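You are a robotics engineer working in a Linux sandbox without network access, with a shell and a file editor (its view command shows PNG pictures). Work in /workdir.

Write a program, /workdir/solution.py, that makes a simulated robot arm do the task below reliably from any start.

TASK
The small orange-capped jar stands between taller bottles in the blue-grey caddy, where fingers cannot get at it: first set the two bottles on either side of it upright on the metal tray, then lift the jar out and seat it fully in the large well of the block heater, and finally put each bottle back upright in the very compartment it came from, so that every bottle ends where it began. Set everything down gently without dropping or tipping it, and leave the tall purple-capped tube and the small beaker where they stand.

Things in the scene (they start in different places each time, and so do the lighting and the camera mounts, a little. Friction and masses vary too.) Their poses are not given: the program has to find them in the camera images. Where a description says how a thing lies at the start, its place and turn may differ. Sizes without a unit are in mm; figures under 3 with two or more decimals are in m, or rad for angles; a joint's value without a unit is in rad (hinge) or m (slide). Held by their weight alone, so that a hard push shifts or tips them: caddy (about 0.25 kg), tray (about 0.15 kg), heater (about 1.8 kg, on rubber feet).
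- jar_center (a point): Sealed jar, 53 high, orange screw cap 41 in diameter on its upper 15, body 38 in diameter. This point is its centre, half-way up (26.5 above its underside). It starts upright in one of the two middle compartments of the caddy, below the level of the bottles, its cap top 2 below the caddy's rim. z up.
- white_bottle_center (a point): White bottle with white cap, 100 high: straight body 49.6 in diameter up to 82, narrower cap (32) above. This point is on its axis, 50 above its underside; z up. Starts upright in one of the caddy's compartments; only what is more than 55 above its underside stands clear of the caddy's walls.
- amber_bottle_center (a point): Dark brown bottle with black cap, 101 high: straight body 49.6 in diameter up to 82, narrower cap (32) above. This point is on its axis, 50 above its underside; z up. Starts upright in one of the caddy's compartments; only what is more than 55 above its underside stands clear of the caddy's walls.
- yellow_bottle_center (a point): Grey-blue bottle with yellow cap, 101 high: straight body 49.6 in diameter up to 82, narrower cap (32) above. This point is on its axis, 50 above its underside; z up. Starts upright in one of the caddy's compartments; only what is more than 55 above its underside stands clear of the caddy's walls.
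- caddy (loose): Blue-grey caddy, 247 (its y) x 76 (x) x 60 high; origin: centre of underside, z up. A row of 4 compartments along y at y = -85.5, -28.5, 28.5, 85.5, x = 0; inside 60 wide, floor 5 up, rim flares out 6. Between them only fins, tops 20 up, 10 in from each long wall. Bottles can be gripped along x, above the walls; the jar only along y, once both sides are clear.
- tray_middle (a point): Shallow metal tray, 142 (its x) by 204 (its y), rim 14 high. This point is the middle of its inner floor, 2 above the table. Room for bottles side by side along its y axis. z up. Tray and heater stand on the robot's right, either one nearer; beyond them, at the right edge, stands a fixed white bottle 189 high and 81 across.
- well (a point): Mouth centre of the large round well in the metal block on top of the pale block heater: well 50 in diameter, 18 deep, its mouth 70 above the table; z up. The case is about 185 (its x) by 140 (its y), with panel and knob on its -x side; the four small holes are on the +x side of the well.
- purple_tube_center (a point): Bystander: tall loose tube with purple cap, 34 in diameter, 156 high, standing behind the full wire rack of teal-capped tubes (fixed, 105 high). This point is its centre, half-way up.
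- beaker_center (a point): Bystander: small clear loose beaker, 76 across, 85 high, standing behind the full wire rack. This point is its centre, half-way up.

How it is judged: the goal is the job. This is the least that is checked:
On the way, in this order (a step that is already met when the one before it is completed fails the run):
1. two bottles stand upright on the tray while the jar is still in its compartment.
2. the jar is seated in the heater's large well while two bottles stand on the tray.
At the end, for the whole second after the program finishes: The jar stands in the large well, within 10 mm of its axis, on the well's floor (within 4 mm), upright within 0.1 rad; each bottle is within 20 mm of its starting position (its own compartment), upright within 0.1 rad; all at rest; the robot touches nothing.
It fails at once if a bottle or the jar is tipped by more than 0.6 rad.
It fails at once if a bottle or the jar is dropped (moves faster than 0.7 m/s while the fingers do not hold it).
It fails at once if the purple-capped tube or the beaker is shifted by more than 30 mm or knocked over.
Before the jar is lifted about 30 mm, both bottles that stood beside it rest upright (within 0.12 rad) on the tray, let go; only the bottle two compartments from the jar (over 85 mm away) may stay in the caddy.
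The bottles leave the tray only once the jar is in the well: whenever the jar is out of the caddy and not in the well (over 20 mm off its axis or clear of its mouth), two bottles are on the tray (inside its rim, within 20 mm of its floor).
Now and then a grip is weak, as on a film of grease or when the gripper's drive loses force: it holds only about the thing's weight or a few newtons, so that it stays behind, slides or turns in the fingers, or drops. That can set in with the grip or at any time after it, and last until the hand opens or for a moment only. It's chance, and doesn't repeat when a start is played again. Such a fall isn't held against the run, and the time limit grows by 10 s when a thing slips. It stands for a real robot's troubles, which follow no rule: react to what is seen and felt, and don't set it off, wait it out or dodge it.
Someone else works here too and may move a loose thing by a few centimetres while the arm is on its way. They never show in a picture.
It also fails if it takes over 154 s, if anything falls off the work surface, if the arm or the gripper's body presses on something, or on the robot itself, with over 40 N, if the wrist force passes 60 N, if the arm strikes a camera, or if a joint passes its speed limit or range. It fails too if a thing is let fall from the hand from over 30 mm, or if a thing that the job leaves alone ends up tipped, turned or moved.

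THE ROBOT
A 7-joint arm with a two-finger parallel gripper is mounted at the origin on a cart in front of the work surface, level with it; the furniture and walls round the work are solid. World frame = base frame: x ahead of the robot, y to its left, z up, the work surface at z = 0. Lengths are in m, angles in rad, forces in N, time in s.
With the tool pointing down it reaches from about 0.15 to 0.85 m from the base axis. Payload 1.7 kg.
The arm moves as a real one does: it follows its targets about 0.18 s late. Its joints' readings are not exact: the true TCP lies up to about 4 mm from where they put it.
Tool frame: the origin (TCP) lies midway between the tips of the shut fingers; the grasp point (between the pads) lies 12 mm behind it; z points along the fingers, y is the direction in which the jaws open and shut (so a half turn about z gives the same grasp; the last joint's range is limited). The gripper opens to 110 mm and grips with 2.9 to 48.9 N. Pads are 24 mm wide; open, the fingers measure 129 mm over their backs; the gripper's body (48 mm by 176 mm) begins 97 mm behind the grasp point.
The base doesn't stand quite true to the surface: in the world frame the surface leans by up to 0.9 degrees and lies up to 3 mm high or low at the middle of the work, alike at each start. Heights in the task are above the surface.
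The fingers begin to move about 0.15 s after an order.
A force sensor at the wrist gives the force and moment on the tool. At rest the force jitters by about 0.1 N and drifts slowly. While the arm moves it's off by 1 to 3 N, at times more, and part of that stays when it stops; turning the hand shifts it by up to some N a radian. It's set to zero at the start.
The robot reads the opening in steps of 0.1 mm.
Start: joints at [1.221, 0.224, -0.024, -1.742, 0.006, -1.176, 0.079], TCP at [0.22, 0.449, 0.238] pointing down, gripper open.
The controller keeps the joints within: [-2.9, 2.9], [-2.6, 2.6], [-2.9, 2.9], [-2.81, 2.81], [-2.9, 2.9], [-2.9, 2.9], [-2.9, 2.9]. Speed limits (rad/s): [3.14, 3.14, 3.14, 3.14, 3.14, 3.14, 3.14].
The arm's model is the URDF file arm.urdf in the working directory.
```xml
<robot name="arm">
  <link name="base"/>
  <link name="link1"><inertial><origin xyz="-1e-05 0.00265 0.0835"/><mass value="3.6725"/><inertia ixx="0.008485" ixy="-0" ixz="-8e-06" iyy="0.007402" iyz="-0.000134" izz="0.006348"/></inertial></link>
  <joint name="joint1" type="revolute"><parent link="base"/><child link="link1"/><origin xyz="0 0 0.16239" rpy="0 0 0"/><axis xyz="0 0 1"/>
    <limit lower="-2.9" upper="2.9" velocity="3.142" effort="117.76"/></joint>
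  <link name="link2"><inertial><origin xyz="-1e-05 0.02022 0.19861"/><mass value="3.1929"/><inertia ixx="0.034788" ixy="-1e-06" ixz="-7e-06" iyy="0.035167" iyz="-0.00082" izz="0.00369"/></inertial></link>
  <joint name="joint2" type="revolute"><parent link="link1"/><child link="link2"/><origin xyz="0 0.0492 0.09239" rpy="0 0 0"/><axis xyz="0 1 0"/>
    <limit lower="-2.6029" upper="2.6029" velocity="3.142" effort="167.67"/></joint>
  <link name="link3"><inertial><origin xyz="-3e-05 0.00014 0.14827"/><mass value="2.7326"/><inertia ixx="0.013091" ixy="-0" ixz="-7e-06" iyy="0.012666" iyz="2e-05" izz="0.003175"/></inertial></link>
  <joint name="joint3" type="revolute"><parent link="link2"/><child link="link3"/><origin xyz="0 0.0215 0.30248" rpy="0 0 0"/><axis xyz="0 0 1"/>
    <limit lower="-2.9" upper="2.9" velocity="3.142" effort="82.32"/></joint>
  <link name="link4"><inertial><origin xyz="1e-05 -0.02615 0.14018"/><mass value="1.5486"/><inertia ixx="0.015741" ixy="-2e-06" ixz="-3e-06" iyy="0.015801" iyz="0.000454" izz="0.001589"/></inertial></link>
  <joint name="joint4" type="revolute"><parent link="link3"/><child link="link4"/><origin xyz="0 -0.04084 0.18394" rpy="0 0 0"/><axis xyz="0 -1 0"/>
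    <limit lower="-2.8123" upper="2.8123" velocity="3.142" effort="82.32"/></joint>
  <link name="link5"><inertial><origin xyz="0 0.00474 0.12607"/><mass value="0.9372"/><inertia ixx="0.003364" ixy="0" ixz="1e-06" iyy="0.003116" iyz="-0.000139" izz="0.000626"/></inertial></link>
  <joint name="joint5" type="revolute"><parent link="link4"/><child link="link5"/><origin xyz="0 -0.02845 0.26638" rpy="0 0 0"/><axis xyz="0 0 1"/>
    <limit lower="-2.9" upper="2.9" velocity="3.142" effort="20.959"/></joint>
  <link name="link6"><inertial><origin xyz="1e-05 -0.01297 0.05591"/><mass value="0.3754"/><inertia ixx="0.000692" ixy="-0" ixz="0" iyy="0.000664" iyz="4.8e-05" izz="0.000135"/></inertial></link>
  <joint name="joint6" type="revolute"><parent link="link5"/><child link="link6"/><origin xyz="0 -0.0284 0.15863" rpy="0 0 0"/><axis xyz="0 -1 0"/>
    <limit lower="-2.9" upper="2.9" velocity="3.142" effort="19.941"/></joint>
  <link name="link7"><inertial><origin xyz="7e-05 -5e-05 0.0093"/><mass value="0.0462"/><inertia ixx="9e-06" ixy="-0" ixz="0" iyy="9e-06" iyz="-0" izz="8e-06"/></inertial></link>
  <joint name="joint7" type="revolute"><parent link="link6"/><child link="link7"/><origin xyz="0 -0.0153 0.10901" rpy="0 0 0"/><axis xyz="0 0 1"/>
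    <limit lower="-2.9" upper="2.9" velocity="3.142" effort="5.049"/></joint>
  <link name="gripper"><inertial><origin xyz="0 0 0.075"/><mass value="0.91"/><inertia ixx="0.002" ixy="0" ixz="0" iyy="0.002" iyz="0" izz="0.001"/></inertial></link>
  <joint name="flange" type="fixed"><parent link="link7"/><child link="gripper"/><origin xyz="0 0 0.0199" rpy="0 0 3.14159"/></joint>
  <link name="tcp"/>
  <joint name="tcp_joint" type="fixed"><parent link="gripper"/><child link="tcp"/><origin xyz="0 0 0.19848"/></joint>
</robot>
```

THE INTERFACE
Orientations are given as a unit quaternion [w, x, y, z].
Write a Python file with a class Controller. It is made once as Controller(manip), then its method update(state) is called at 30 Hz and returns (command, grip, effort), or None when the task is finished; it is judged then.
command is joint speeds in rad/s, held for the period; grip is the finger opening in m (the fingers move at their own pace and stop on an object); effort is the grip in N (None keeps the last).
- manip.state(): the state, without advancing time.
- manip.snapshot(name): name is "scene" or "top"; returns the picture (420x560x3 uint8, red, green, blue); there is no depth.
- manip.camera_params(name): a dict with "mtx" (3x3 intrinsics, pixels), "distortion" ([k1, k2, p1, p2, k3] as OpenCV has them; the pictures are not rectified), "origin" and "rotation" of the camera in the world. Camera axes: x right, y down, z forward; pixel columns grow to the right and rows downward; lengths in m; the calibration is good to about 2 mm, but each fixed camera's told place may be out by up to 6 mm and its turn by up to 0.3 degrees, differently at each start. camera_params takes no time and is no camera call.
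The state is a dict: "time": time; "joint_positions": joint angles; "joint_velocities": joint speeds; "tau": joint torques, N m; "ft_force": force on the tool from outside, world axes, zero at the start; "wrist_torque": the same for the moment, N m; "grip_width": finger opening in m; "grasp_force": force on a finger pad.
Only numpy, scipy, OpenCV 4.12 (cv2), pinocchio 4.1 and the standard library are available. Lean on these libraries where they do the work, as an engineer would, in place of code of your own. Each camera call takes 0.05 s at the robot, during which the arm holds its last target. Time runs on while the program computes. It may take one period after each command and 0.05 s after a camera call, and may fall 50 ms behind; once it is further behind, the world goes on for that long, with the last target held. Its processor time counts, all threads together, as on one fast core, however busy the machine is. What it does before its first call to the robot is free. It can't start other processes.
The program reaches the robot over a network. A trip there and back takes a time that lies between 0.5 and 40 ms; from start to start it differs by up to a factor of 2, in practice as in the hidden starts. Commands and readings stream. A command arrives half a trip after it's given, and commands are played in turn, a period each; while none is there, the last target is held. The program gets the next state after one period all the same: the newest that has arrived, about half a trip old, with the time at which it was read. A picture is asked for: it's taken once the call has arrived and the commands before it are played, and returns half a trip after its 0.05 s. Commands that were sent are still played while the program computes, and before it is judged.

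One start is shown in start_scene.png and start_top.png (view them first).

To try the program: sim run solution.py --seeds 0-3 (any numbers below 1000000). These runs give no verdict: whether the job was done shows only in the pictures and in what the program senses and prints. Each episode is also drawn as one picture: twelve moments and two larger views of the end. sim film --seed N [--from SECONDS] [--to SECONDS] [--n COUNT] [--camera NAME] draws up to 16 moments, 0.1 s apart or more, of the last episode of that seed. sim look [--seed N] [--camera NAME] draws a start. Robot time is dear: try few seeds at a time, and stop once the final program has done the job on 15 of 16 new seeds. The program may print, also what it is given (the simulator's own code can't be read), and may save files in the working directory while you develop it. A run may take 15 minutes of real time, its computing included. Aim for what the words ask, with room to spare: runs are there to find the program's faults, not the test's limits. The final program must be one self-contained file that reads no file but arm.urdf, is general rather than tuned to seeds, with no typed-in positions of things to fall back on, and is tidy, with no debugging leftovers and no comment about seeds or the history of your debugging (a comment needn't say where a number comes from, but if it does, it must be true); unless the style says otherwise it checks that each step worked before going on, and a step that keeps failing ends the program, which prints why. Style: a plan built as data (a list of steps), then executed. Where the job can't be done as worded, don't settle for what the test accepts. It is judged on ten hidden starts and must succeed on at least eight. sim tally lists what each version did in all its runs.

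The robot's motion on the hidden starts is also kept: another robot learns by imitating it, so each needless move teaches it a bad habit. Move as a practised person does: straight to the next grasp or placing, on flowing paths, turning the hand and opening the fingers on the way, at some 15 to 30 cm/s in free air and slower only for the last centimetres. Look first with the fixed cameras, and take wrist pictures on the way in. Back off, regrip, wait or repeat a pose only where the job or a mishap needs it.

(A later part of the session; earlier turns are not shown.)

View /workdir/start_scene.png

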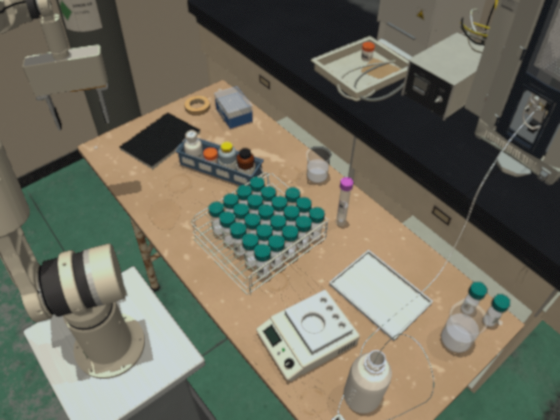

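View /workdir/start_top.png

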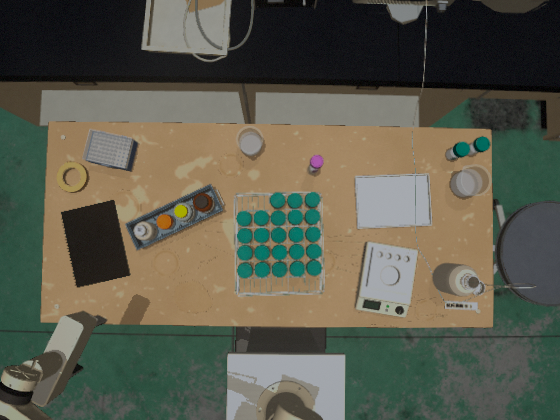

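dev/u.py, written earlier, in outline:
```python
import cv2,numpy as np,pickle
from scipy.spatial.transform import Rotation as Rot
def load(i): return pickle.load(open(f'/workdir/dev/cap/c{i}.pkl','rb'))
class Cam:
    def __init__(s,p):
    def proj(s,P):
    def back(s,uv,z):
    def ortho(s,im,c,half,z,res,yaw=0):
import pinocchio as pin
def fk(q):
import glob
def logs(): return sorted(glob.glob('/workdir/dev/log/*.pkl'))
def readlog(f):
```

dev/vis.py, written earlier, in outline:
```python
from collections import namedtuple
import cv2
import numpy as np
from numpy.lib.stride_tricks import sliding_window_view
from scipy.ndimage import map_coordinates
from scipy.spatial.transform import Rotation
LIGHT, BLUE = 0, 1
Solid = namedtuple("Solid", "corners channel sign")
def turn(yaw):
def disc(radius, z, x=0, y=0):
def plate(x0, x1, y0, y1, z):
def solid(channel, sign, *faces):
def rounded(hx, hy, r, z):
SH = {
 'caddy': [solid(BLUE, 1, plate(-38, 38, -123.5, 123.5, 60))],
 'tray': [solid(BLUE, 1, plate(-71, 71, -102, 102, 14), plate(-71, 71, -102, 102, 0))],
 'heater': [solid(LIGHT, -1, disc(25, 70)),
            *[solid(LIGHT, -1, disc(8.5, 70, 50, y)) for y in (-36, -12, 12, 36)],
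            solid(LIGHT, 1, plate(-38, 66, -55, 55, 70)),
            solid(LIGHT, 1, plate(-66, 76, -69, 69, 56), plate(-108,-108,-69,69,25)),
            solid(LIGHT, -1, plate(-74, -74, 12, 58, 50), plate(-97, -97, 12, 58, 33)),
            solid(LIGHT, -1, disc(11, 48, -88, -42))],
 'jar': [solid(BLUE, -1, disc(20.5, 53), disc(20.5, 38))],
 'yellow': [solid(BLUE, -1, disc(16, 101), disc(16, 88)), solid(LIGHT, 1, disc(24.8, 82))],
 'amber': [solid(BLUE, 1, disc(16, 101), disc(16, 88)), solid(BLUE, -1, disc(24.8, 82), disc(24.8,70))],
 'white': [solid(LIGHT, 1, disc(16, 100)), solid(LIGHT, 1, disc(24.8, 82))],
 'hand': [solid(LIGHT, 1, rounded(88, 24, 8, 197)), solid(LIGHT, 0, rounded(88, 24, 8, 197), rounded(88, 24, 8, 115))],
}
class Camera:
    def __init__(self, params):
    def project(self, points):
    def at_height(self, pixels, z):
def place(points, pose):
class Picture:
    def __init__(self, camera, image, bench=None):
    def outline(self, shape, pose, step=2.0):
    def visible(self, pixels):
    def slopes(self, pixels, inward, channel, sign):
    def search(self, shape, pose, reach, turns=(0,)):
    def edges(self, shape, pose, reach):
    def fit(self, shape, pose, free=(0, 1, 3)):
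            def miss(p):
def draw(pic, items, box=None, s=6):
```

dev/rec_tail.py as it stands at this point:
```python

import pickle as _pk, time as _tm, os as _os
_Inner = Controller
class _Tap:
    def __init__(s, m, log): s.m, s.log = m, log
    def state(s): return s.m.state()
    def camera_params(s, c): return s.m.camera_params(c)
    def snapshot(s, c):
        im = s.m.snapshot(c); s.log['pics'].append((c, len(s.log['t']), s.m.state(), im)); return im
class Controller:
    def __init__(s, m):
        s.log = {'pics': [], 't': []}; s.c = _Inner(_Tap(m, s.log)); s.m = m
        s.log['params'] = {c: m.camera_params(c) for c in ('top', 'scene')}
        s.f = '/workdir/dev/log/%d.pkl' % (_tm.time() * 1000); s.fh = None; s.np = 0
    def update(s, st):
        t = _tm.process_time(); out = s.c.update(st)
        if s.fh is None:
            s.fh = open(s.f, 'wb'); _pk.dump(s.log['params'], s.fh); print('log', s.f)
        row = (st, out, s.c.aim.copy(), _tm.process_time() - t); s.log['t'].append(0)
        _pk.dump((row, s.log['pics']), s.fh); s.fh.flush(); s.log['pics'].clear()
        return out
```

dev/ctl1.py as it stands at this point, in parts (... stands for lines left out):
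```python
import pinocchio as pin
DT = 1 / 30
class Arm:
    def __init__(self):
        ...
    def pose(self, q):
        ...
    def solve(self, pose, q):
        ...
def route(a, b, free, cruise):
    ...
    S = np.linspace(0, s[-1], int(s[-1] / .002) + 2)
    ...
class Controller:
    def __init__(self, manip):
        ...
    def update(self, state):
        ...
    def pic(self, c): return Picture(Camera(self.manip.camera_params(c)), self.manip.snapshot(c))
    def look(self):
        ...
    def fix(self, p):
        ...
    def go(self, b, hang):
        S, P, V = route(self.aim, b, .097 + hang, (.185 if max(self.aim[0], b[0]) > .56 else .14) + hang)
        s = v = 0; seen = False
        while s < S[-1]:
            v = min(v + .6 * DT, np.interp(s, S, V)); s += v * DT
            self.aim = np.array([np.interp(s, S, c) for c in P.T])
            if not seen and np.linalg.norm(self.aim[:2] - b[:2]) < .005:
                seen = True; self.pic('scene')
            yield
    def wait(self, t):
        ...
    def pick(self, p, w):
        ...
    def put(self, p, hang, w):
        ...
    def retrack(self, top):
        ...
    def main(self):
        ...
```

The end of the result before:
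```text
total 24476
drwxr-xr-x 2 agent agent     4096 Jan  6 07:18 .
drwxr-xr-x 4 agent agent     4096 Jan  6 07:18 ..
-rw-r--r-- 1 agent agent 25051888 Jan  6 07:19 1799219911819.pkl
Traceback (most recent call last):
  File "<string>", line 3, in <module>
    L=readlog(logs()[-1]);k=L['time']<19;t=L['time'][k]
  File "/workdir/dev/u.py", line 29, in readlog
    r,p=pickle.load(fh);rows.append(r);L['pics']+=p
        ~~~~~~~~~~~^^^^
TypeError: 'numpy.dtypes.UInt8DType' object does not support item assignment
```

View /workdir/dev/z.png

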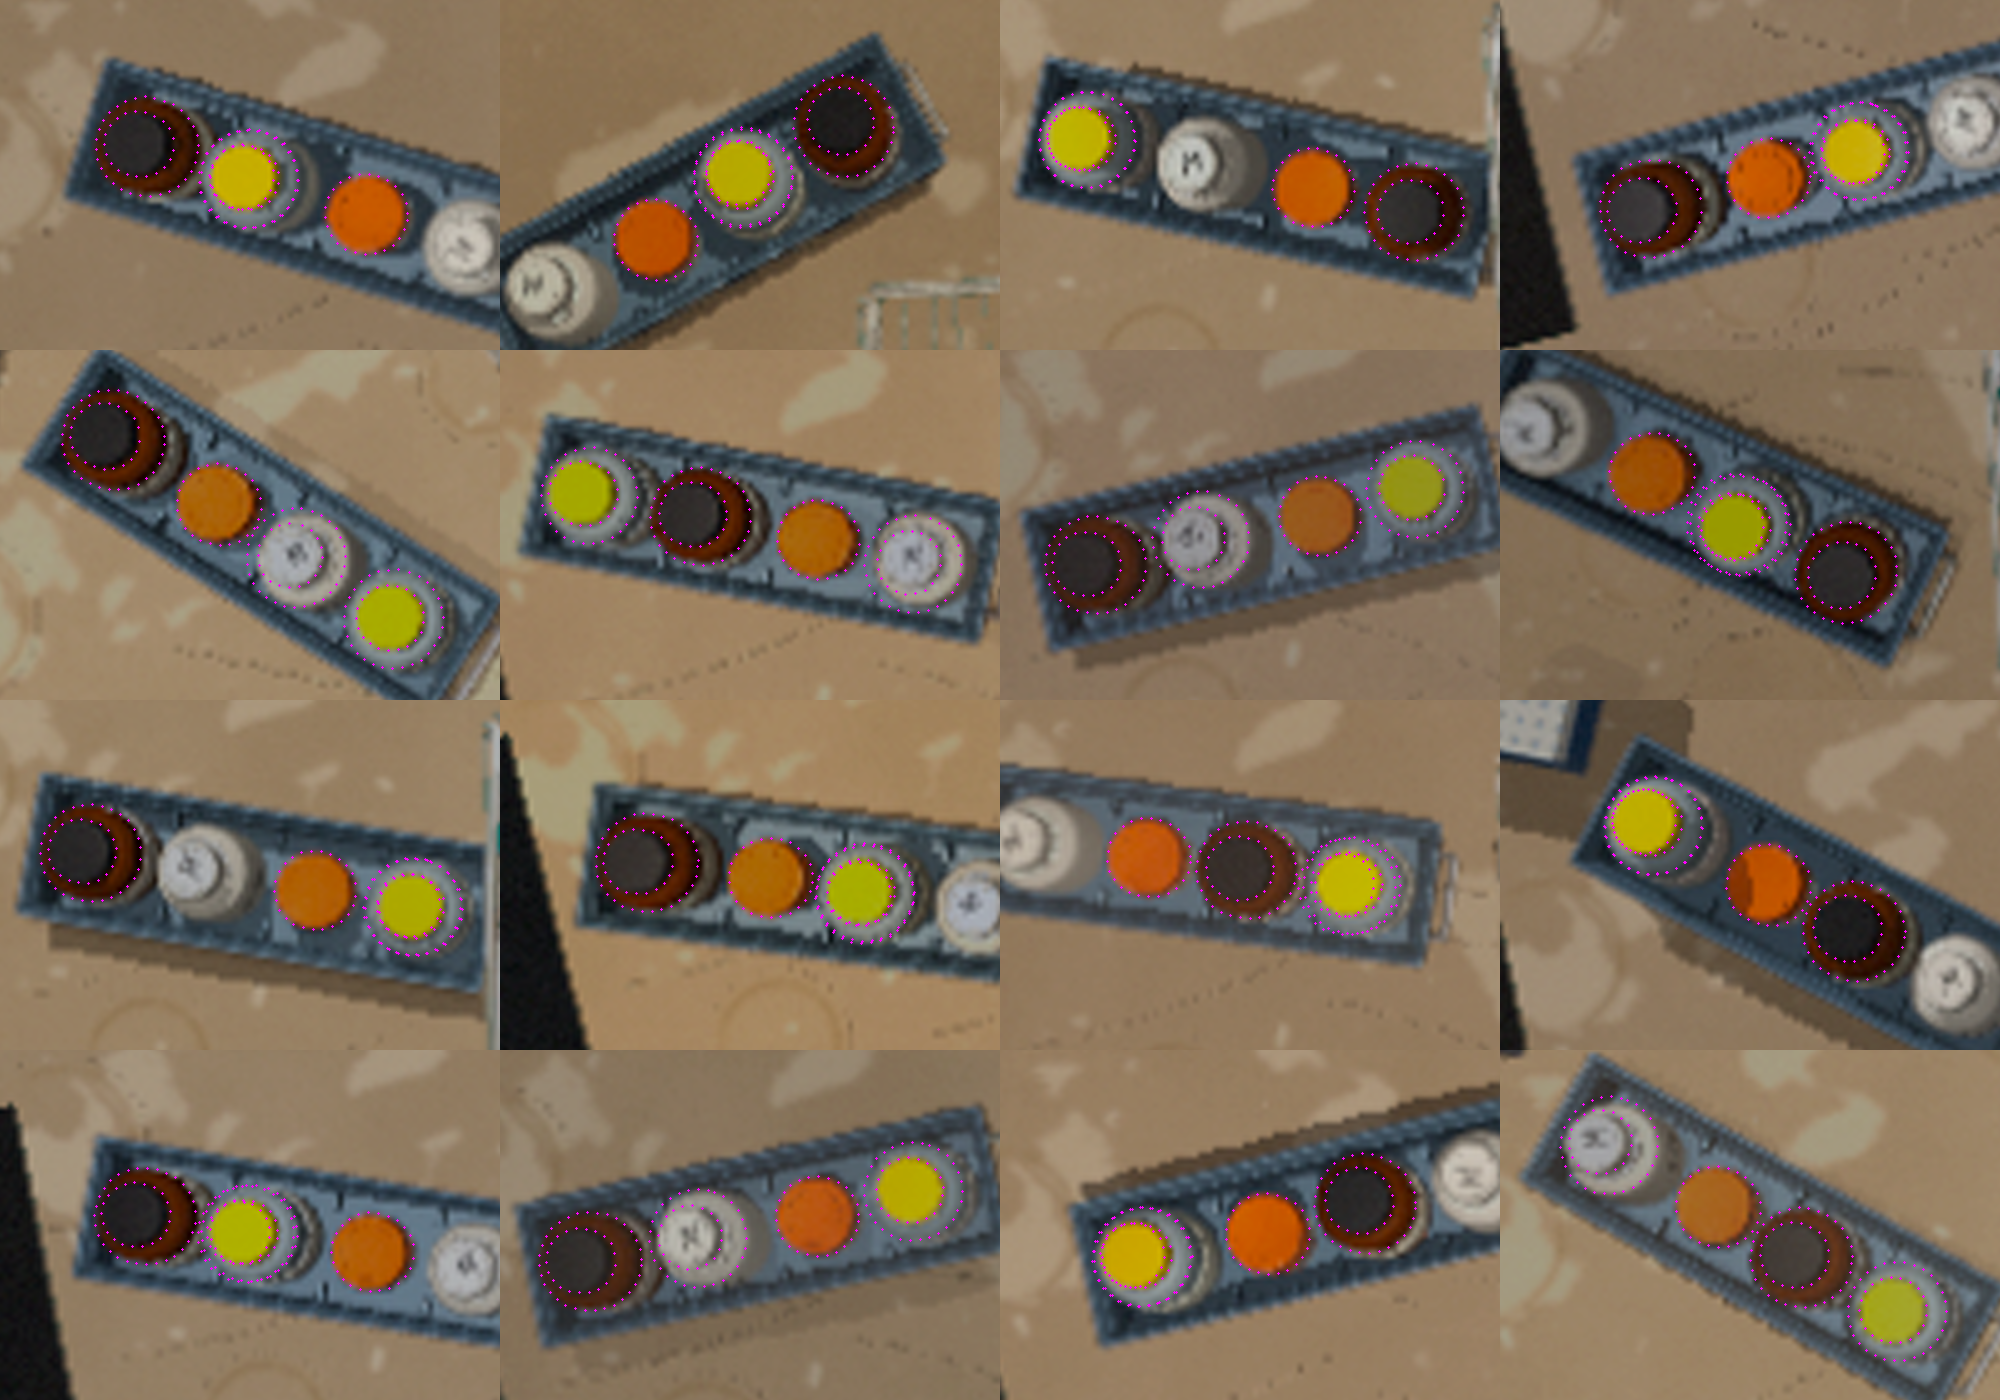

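```bash
cd /workdir/dev; rm log/*; sed -i "s|'/workdir/dev/log/%d.pkl' % (_tm.time() \* 1000)|'/workdir/dev/log/%d_%d.pkl' % (_tm.time(), _os.getpid())|" rec_tail.py; sed -i "s/seen = True; self.pic('scene')/seen = True; self.pic('scene'); self.pic('top')/" ctl1.py; cat vis.py ctl1.py rec_tail.py > v1.py; cd ..; sim run dev/v1.py --seeds 2-5 | grep -v hand; cd dev; cat > p1.py <<'E'
from u import *
import sys
L=readlog(logs()[0]);k=L['time']<19;t=L['time'][k]
v=np.linalg.norm(np.gradient(L['pos'],L['time'],axis=0),axis=1)
plot(t,[('z',np.c_[L['pos'][k,2],L['aim'][k,2]]),('err',(L['pos']-L['aim'][:,:3])[k]),('v',v[k]),('F',np.clip(L['ft_force'][k],-6,8)),('T',L['wrist_torque'][k]),('w',L['grip_width'][k]),('g',L['grasp_force'][k]),('dt',np.diff(L['time'],prepend=0)[k])])
# lag kernel
from scipy.optimize import nnls
a=np.diff(L['aim'][:,:3],axis=0);p=np.diff(L['pos'],axis=0);dt=np.diff(L['time']);n=20
ok=[i for i in range(n,len(a)) if dt[i-n:i+1].max()<.05]
X=np.vstack([a[i-n+1:i+1][::-1].T for i in ok]);y=np.hstack([p[i]/dt[i]/30 for i in ok]);h=nnls(X,y)[0];print(h.round(3),h.sum(),h@np.arange(n)/30)
for c,i,s,im in L['pics'][:12]: print(c,L['time'][i],s['time'],L['time'][i+1],L['cpu'][i])
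E
python3 p1.py
```

View /workdir/dev/z.png

```text
seed 2: ran (47.58 s, 0.65 s of it while the program computed)
  peaks (forces smoothed over 0.04 s; joint_speed as a share of its limit): {'wrist_N': 17.4, 'joint_speed': 0.7}; upsets: ['tray was moved 19 mm at 6.7 s']
  printed:
    {'caddy': array([ 0.49579253,  0.2675612 ,  0.        , -0.24606857]), 'tray': array([ 0.66887471, -0.22861715,  0.        ,  0.16831609]), 'heater': array([ 0.38989277, -0.21998446,  0.        , -0.14109351])}
    log /workdir/dev/log/1799220000_2008.pkl
      grip 0.049131 25.004994571208954 [-0.3 -0.2  3.2]
      touch [ 0.6733 -0.2712  0.0708  0.1687] dz 3.8 17
      MOVED tray [16.9 -9.1  0.   0.1] 0.950852306780664
      grip 0.049131 25.000938177108765 [-0.3 -0.3  2.7]
      touch [ 0.6753 -0.2003  0.0707  0.1691] dz 3.7 17
      grip 0.040479 24.999946653842926 [-1.4 -0.8  3.9]
      touch [ 0.3869 -0.2227  0.0832 -0.8999] dz 0.2 23
      grip 0.049131 24.99897301197052 [-0.8  0.5  2.3]
      touch [ 0.5     0.2916  0.068  -0.2462] dz -2.0 27
      grip 0.049027999999999995 24.997446835041046 [-0.5  0.4  1.5]
      touch [ 0.4722  0.1811  0.0677 -0.2465] dz -2.3 28
seed 3: ran (48.63 s, 0.72 s of it while the program computed)
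  peaks (forces smoothed over 0.04 s; joint_speed as a share of its limit): {'wrist_N': 59.08, 'joint_speed': 0.56}; upsets: ['tray was moved 25 mm at 5.6 s']
  printed:
    {'caddy': array([0.44464477, 0.27800709, 0.        , 0.24878474]), 'tray': array([ 0.40131187, -0.24743839,  0.        ,  0.03869249]), 'heater': array([ 0.61542554, -0.23566214,  0.        ,  0.10381773])}
    log /workdir/dev/log/1799220000_2012.pkl
      grip 0.049027999999999995 24.995613992214203 [-1.1 -0.1  3. ]
      touch [ 0.405  -0.2847  0.0691  0.0386] dz 2.1 19
      MOVED tray [-12.6  21.6   0.   -2.9] 0.9580847536791623
      grip 0.049027999999999995 24.99557375907898 [-1.   0.   2.9]
      touch [ 0.3875 -0.1824  0.0691  0.0356] dz 2.1 19
      grip 0.040479 24.999906420707703 [-0.  -0.7  3.5]
      touch [ 0.6165 -0.2331  0.0855 -0.9   ] dz 2.5 19
      grip 0.049131 25.006700456142426 [-0.8  0.1  3.8]
      touch [0.4267 0.3606 0.0693 0.2493] dz -0.7 25
      grip 0.040479 21.106374710798264 [-0.5 -0.4  2. ]
      touch [0.4542 0.2508 0.0554 0.2494] dz -14.6 52
seed 4: ran (49.43 s, 0.63 s of it while the program computed)
  peaks (forces smoothed over 0.04 s; joint_speed as a share of its limit): {'wrist_N': 16.38, 'joint_speed': 0.7}
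  printed:
    {'caddy': array([ 0.57150278,  0.27271931,  0.        , -0.59374333]), 'tray': array([ 0.60743726, -0.25832772,  0.        , -0.00814563]), 'heater': array([ 0.38601781, -0.19766949,  0.        , -0.09594371])}
    log /workdir/dev/log/1799220000_2016.pkl
      grip 0.049131 25.000773668289185 [-0.   0.6  3. ]
      touch [ 0.6128 -0.301   0.0702 -0.0075] dz 3.2 18
      grip 0.049131 24.99834179878235 [-0.1  0.4  2.3]
      touch [ 0.6154 -0.2234  0.0696 -0.0086] dz 2.6 19
      grip 0.040479 24.999160766601562 [1.2 2.2 2.6]
      touch [ 0.3933 -0.2024  0.0826 -0.8999] dz -0.4 24
      grip 0.049131 24.998542070388794 [ 0.4 -0.3  2.1]
      touch [ 0.626   0.3411  0.0692 -0.5938] dz -0.8 26
      grip 0.049131 24.998708367347717 [ 0.5 -0.7  1.9]
      touch [ 0.562   0.2466  0.0687 -0.5934] dz -1.3 26
seed 5: ran (48.95 s, 0.62 s of it while the program computed)
  peaks (forces smoothed over 0.04 s; joint_speed as a share of its limit): {'wrist_N': 13.27, 'joint_speed': 0.65}
  printed:
    {'caddy': array([ 0.51581674,  0.29250554,  0.        , -0.21002053]), 'tray': array([ 0.62006439, -0.28330434,  0.        ,  0.14569831]), 'heater': array([ 0.41417554, -0.27411294,  0.        , -0.17522503])}
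    log /workdir/dev/log/1799220000_2011.pkl
      grip 0.049131 25.001705288887024 [-1.1 -0.4  3. ]
      touch [ 0.6277 -0.3236  0.0707  0.1461] dz 3.7 17
      grip 0.049131 24.99472349882126 [-0.2 -0.6  2.5]
      touch [ 0.6169 -0.2471  0.0704  0.146 ] dz 3.4 17
      grip 0.040479 24.999907314777374 [ 1.9 -1.4  3.8]
      touch [ 0.4165 -0.277   0.0837 -0.9001] dz 0.7 22
      grip 0.049131 24.997897446155548 [-0.9 -0.9  1.8]
      touch [ 0.5242  0.3193  0.0683 -0.2102] dz -1.7 27
      grip 0.049131 25.00001460313797 [-0.9 -0.6  2.3]
      touch [ 0.5004  0.208   0.068  -0.2095] dz -2.0 27
seed 2 drawn, picture: /workdir/pics/film_30_2.png
seed 3 drawn, picture: /workdir/pics/film_30_3.png
seed 4 drawn, picture: /workdir/pics/film_30_4.png
seed 5 drawn, picture: /workdir/pics/film_30_5.png
4 run
[0.    0.    0.    0.033 0.104 0.148 0.165 0.122 0.112 0.225 0.    0.036
 0.044 0.    0.    0.    0.    0.    0.    0.013] 1.0022275063452195 0.24006401423956808
top 0.0 0.0667 0.5167 0.393208799
scene 0.0 0.1417 0.5167 0.393208799
scene 2.1833 2.2667 2.3833 0.008928177000000037
top 2.1833 2.35 2.3833 0.008928177000000037
top 3.25 3.325 3.4917 0.066274532
scene 3.25 3.4083 3.4917 0.066274532
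scene 6.425 6.5083 6.6167 0.008996106000000115
top 6.425 6.5833 6.6167 0.008996106000000115
top 8.25 8.3333 8.45 0.03225241400000001
scene 8.25 8.4167 8.45 0.03225241400000001
scene 11.3833 11.4583 11.575 0.00793271799999995
top 11.3833 11.5417 11.575 0.00793271799999995
```

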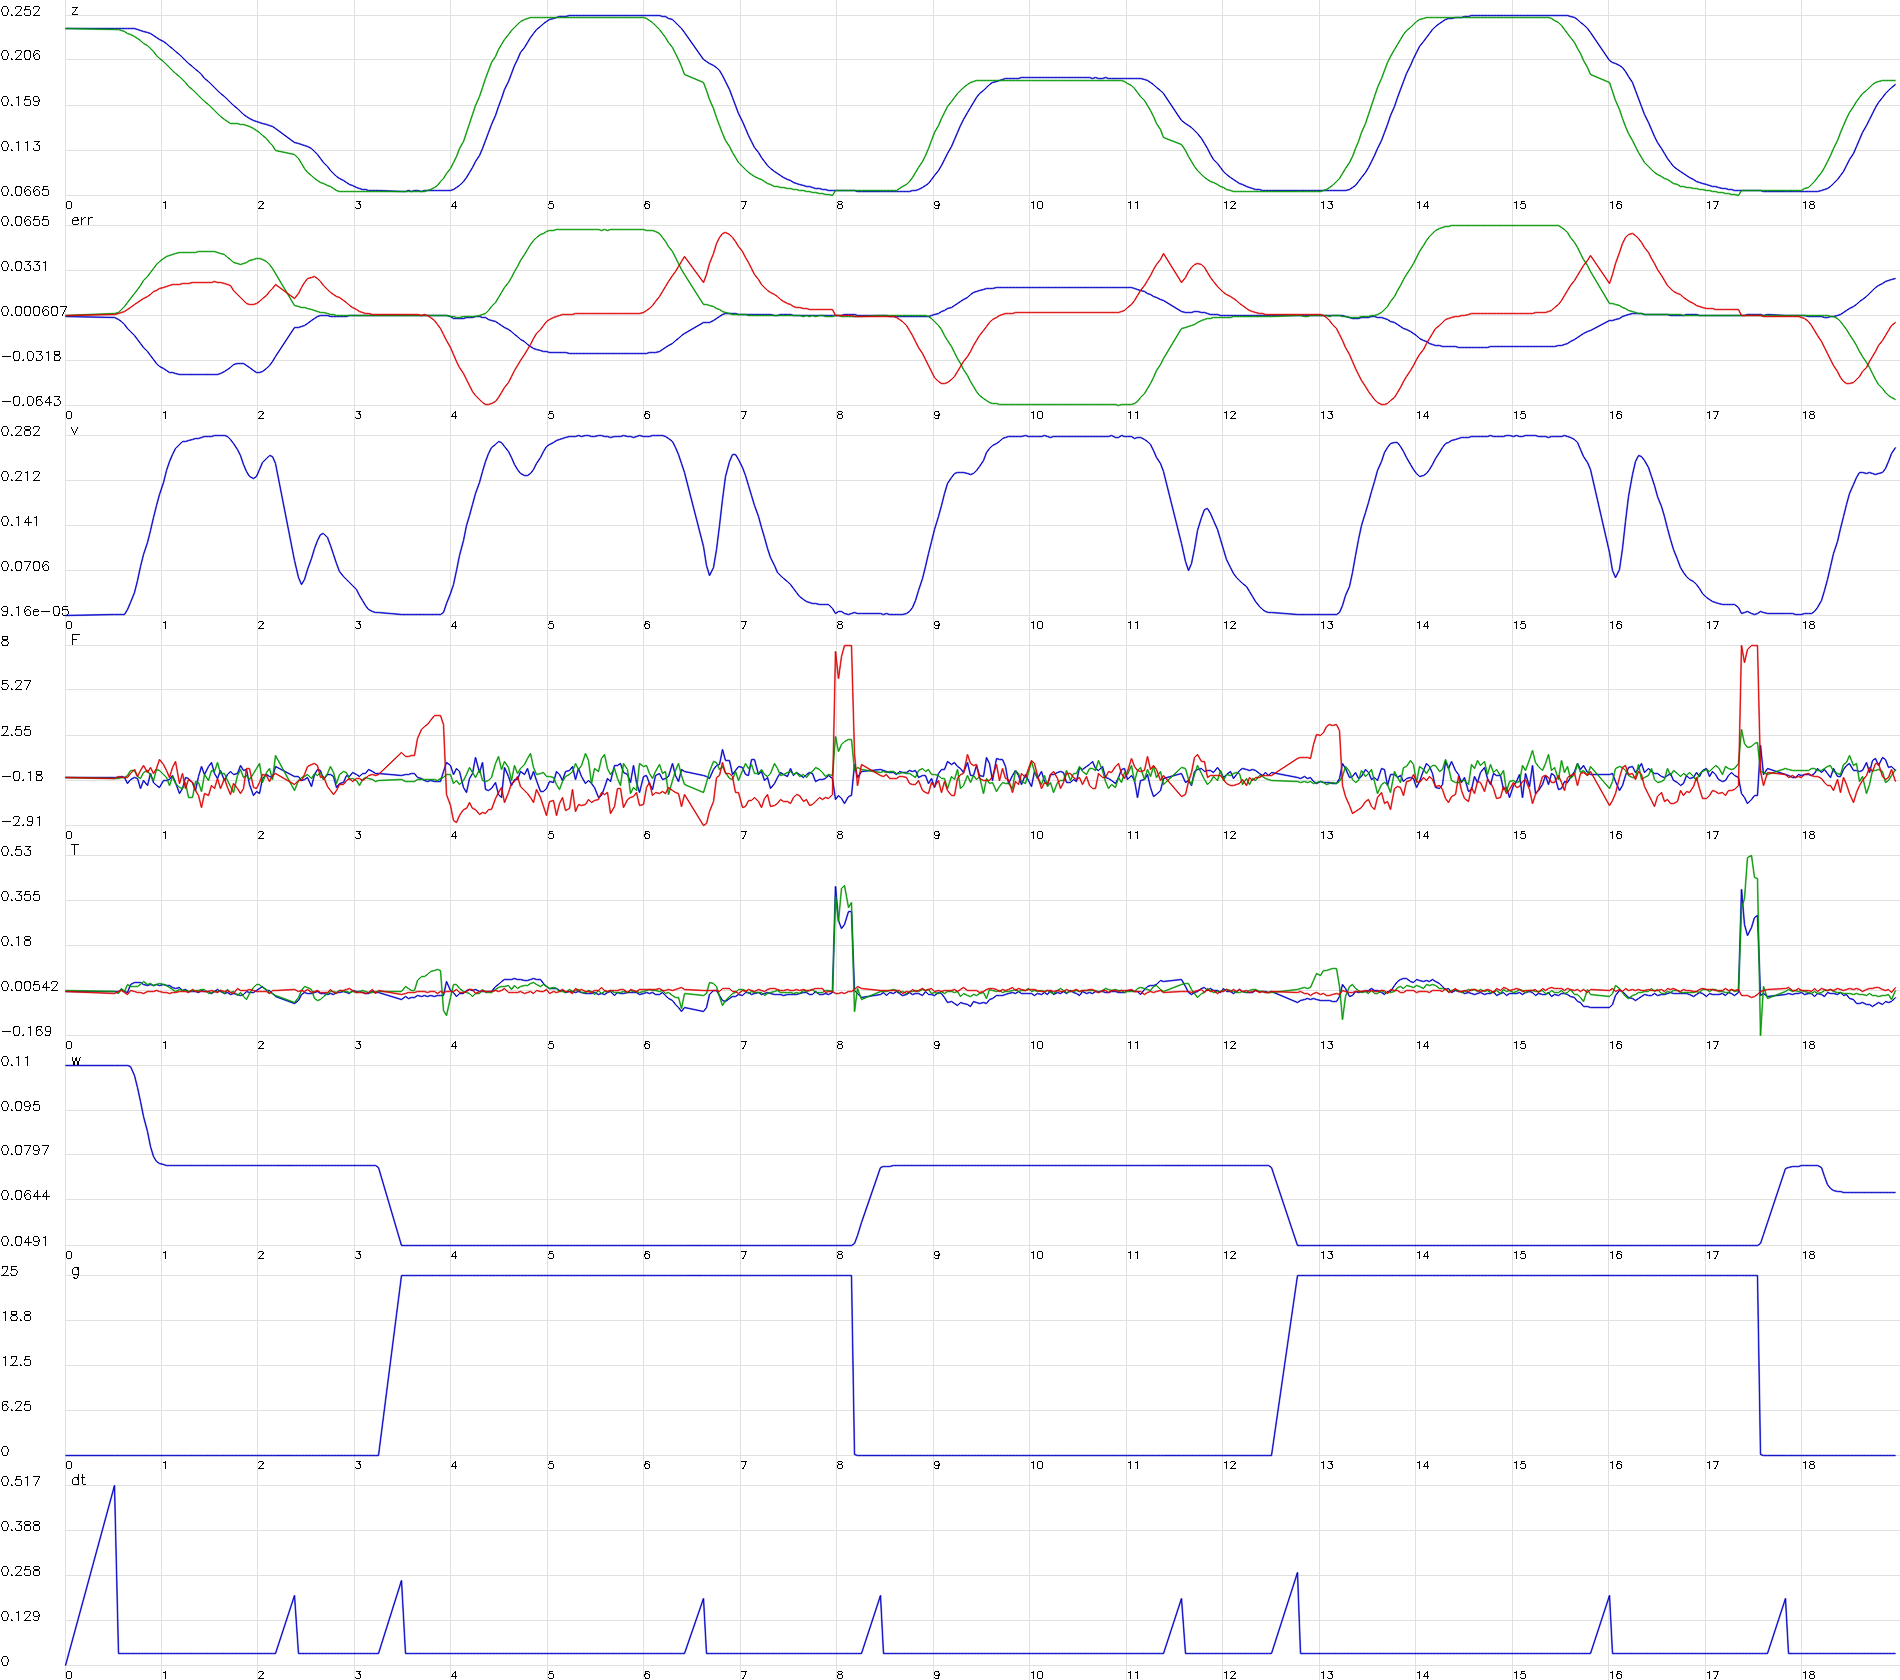

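```bash
cd /workdir; sim film --seed 2 --from 5.9 --to 7.0 --n 12 --camera scene; cd dev; cat > p2.py <<'E'
from u import *
from vis import *
for f in logs():
    L=readlog(f);print(f,L['time'][-1])
    for t in (5.0,5.3,5.6,6.0,6.4,6.7,7):
        i=np.searchsorted(L['time'],t);print('  ',t,L['pos'][i].round(3))
L=readlog(logs()[2]);ims=[]
for c in ('scene','top'):
  ims=[im[60:380,100:480,::-1] for cc,i,s,im in L['pics'] if cc==c][1:13]
  montage([cv2.resize(i,None,fx=1.3,fy=1.3,interpolation=cv2.INTER_CUBIC) for i in ims],4,'z_%s.png'%c)
E
python3 p2.py
```

View /workdir/dev/z_scene.png

View /workdir/dev/z_top.png

```text
picture: /workdir/pics/part_0_2.png
/workdir/dev/log/1799220000_2008.pkl 46.1
   5.0 [0.504 0.113 0.247]
   5.3 [0.537 0.037 0.251]
   5.6 [ 0.571 -0.04   0.252]
   6.0 [ 0.617 -0.142  0.252]
   6.4 [ 0.659 -0.238  0.234]
   6.7 [ 0.669 -0.265  0.201]
   7 [ 0.674 -0.271  0.142]
/workdir/dev/log/1799220000_2011.pkl 47.4667
   5.0 [0.514 0.144 0.245]
   5.3 [0.533 0.064 0.251]
   5.6 [ 0.553 -0.017  0.252]
   6.0 [ 0.58  -0.127  0.252]
   6.4 [ 0.606 -0.235  0.251]
   6.7 [ 0.623 -0.311  0.21 ]
   7 [ 0.628 -0.319  0.195]
/workdir/dev/log/1799220000_2012.pkl 47.1417
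   5.0 [0.445 0.151 0.205]
   5.3 [0.437 0.068 0.206]
   5.6 [ 0.43  -0.016  0.206]
   6.0 [ 0.419 -0.127  0.206]
   6.4 [ 0.408 -0.237  0.201]
   6.7 [ 0.405 -0.276  0.183]
   7 [ 0.406 -0.284  0.144]
/workdir/dev/log/1799220000_2016.pkl 47.925
   5.0 [0.562 0.213 0.233]
   5.3 [0.571 0.138 0.251]
   5.6 [0.578 0.055 0.252]
   6.0 [ 0.589 -0.057  0.252]
   6.4 [ 0.6   -0.169  0.252]
   6.7 [ 0.608 -0.25   0.243]
   7 [ 0.611 -0.293  0.204]
```

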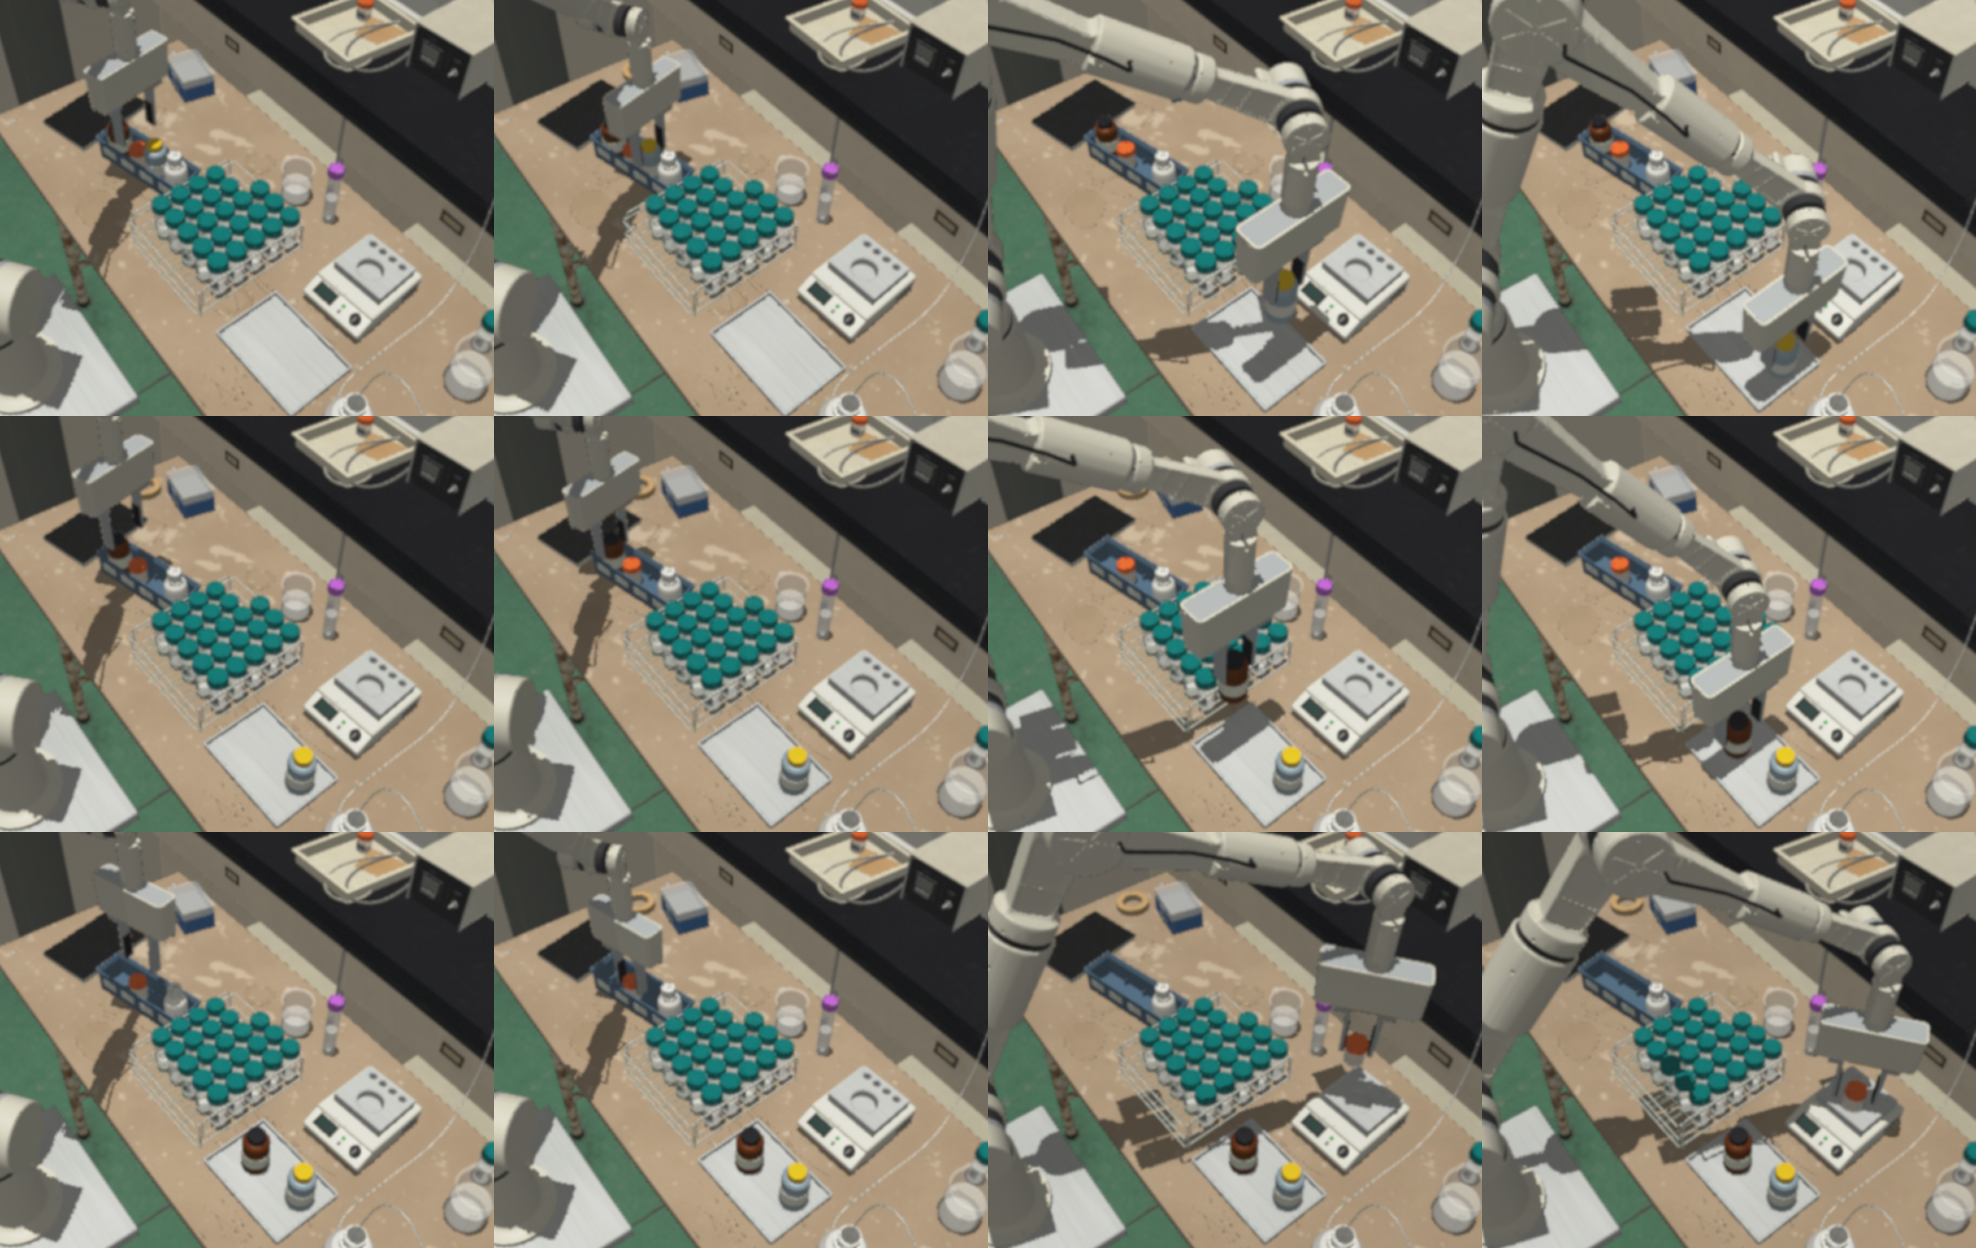

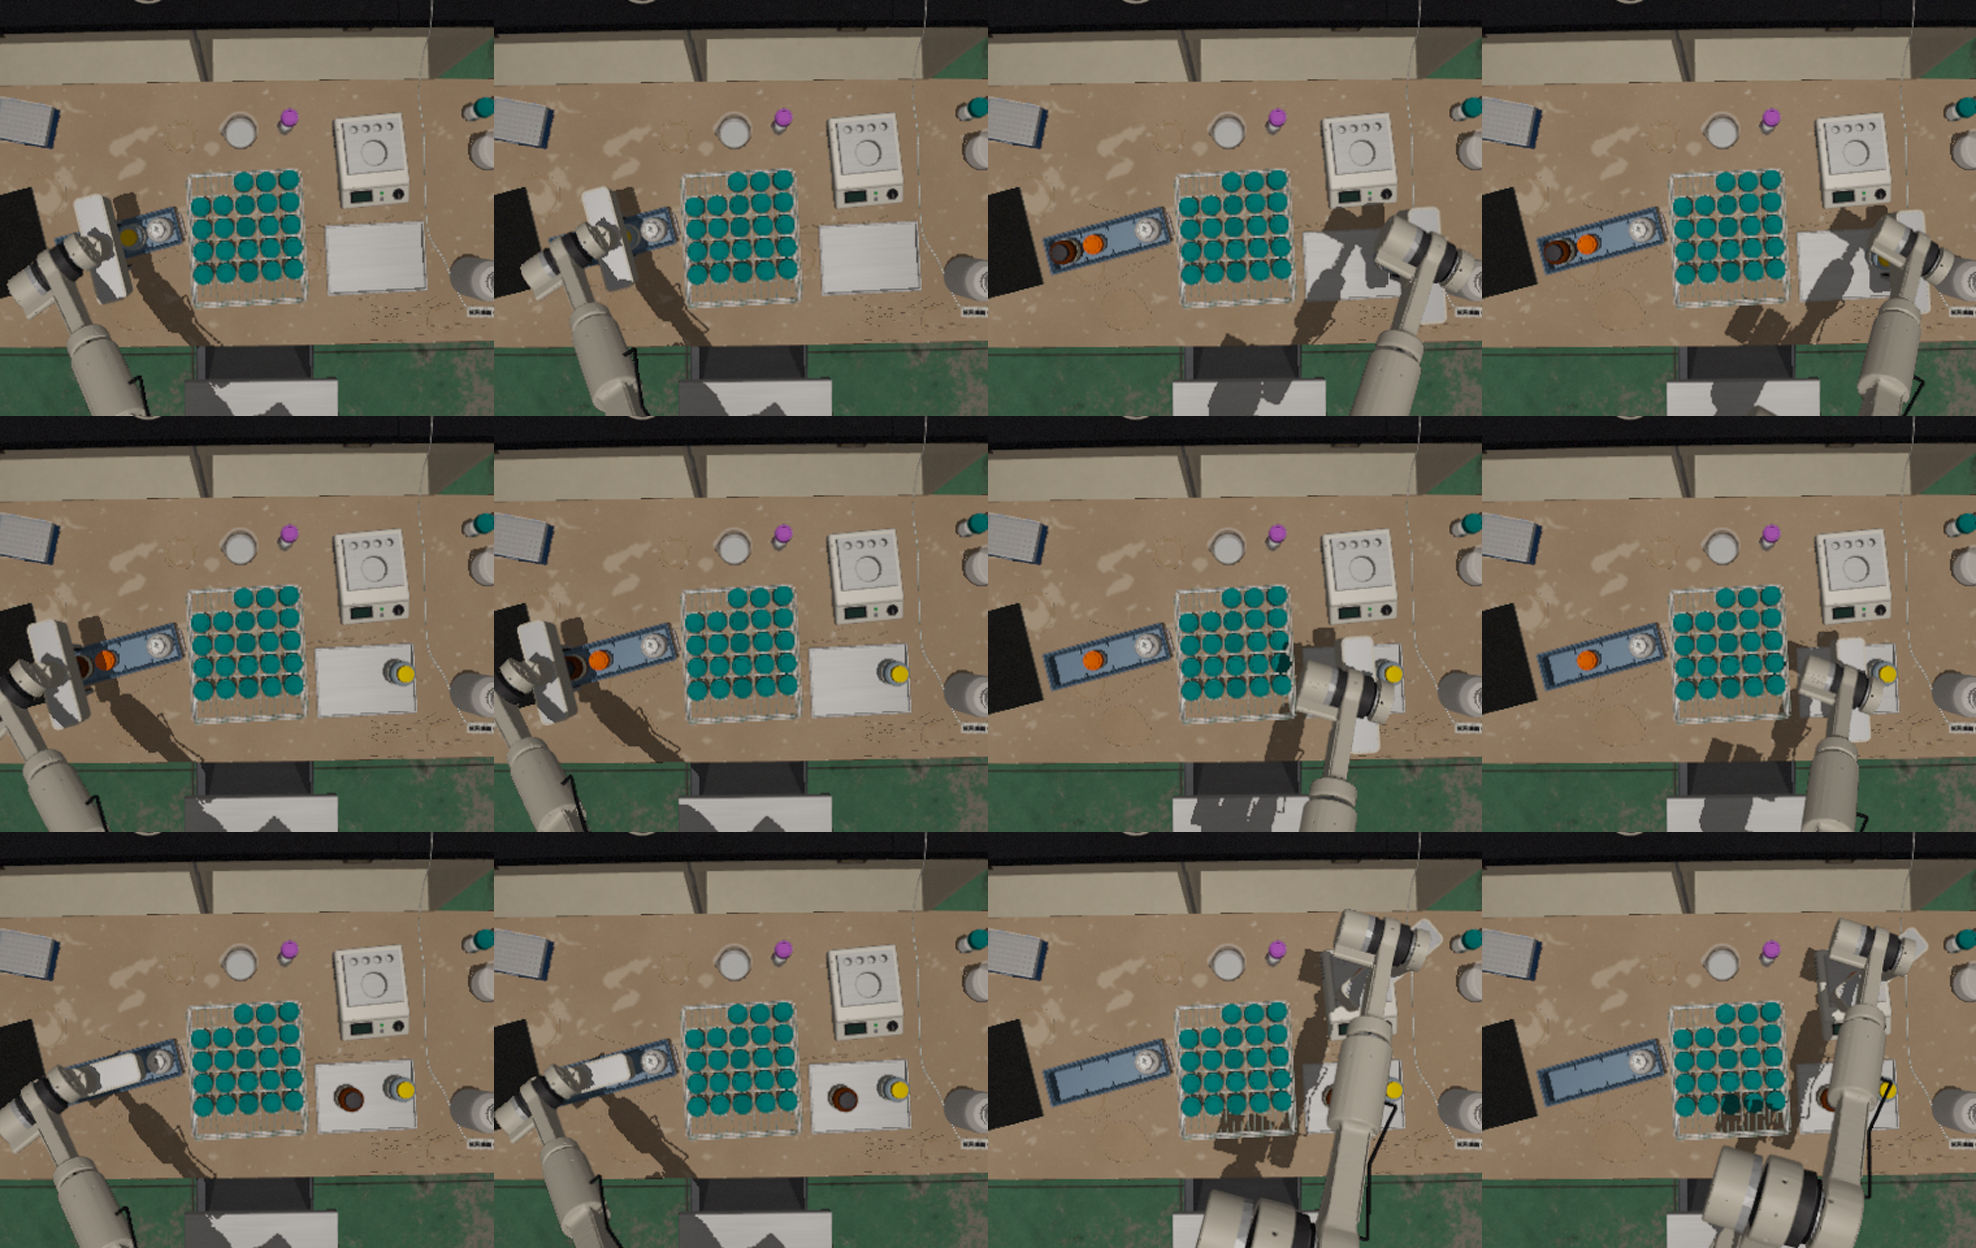

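View /workdir/pics/part_0_2.png

```bash
cd /workdir/dev; python3 -c "
from u import *
from vis import *
for f in logs()[:3:2]:
  L=readlog(f)
  for c in ('top','scene'):
    p=None
    for cc,i,s,im in L['pics'][:12]:
      if cc!=c: continue
      pic=Picture(Camera(L['params'][c]),im)
      if p is None: p=np.array([.668,-.228,0,.168]) if '2008' in f else np.array([.4,-.247,0,.04])
      p,sup,_=pic.fit(SH['tray'],pic.search(SH['tray'],p,.05)[1]);print(c,s['time'],p.round(4),round(sup,2))
"
```

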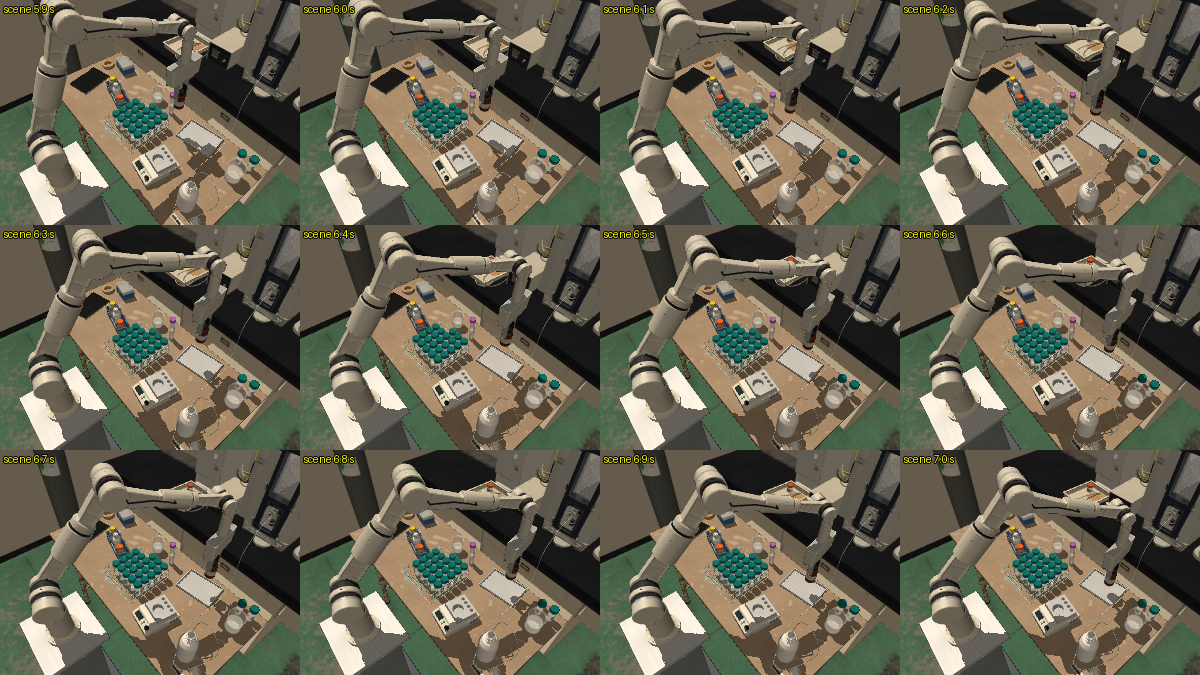

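```text
top 0.0667 [ 0.6689 -0.2287  0.      0.1681] 0.99
top 2.35 [ 0.6688 -0.2287  0.      0.1683] 0.99
top 3.325 [ 0.6688 -0.2286  0.      0.1685] 0.99
top 6.5833 [ 0.6691 -0.2278  0.      0.1755] 0.64
top 8.3333 [ 0.6857 -0.237   0.      0.169 ] 0.56
top 11.5417 [ 0.6857 -0.2378  0.      0.1685] 0.95
scene 0.1417 [ 0.6635 -0.221   0.      0.1644] 0.82
scene 2.2667 [ 0.6636 -0.2209  0.      0.1658] 0.82
scene 3.4083 [ 0.6634 -0.221   0.      0.1645] 0.82
scene 6.5083 [ 0.6635 -0.2208  0.      0.1653] 0.81
scene 8.4167 [ 0.6789 -0.2289  0.      0.1707] 0.58
scene 11.4583 [ 0.68   -0.229   0.      0.1695] 0.7
top 0.0667 [ 0.4013 -0.2474  0.      0.0388] 0.97
top 2.2333 [ 0.4013 -0.2474  0.      0.0388] 0.97
top 3.2167 [ 0.4013 -0.2474  0.      0.0385] 0.97
top 6.575 [ 0.3883 -0.2249  0.      0.0318] 0.64
top 8.425 [ 0.3883 -0.225   0.      0.0303] 0.62
top 11.7083 [ 0.3887 -0.2258  0.      0.0358] 0.96
scene 0.15 [ 0.4032 -0.2399  0.      0.038 ] 0.84
scene 2.15 [ 0.4032 -0.24    0.      0.0386] 0.84
scene 3.3 [ 0.4033 -0.24    0.      0.039 ] 0.84
scene 6.4833 [ 0.3901 -0.2187  0.      0.0417] 0.69
scene 8.5083 [ 0.3898 -0.2189  0.      0.0403] 0.65
scene 11.625 [ 0.3903 -0.2186  0.      0.039 ] 0.82
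```

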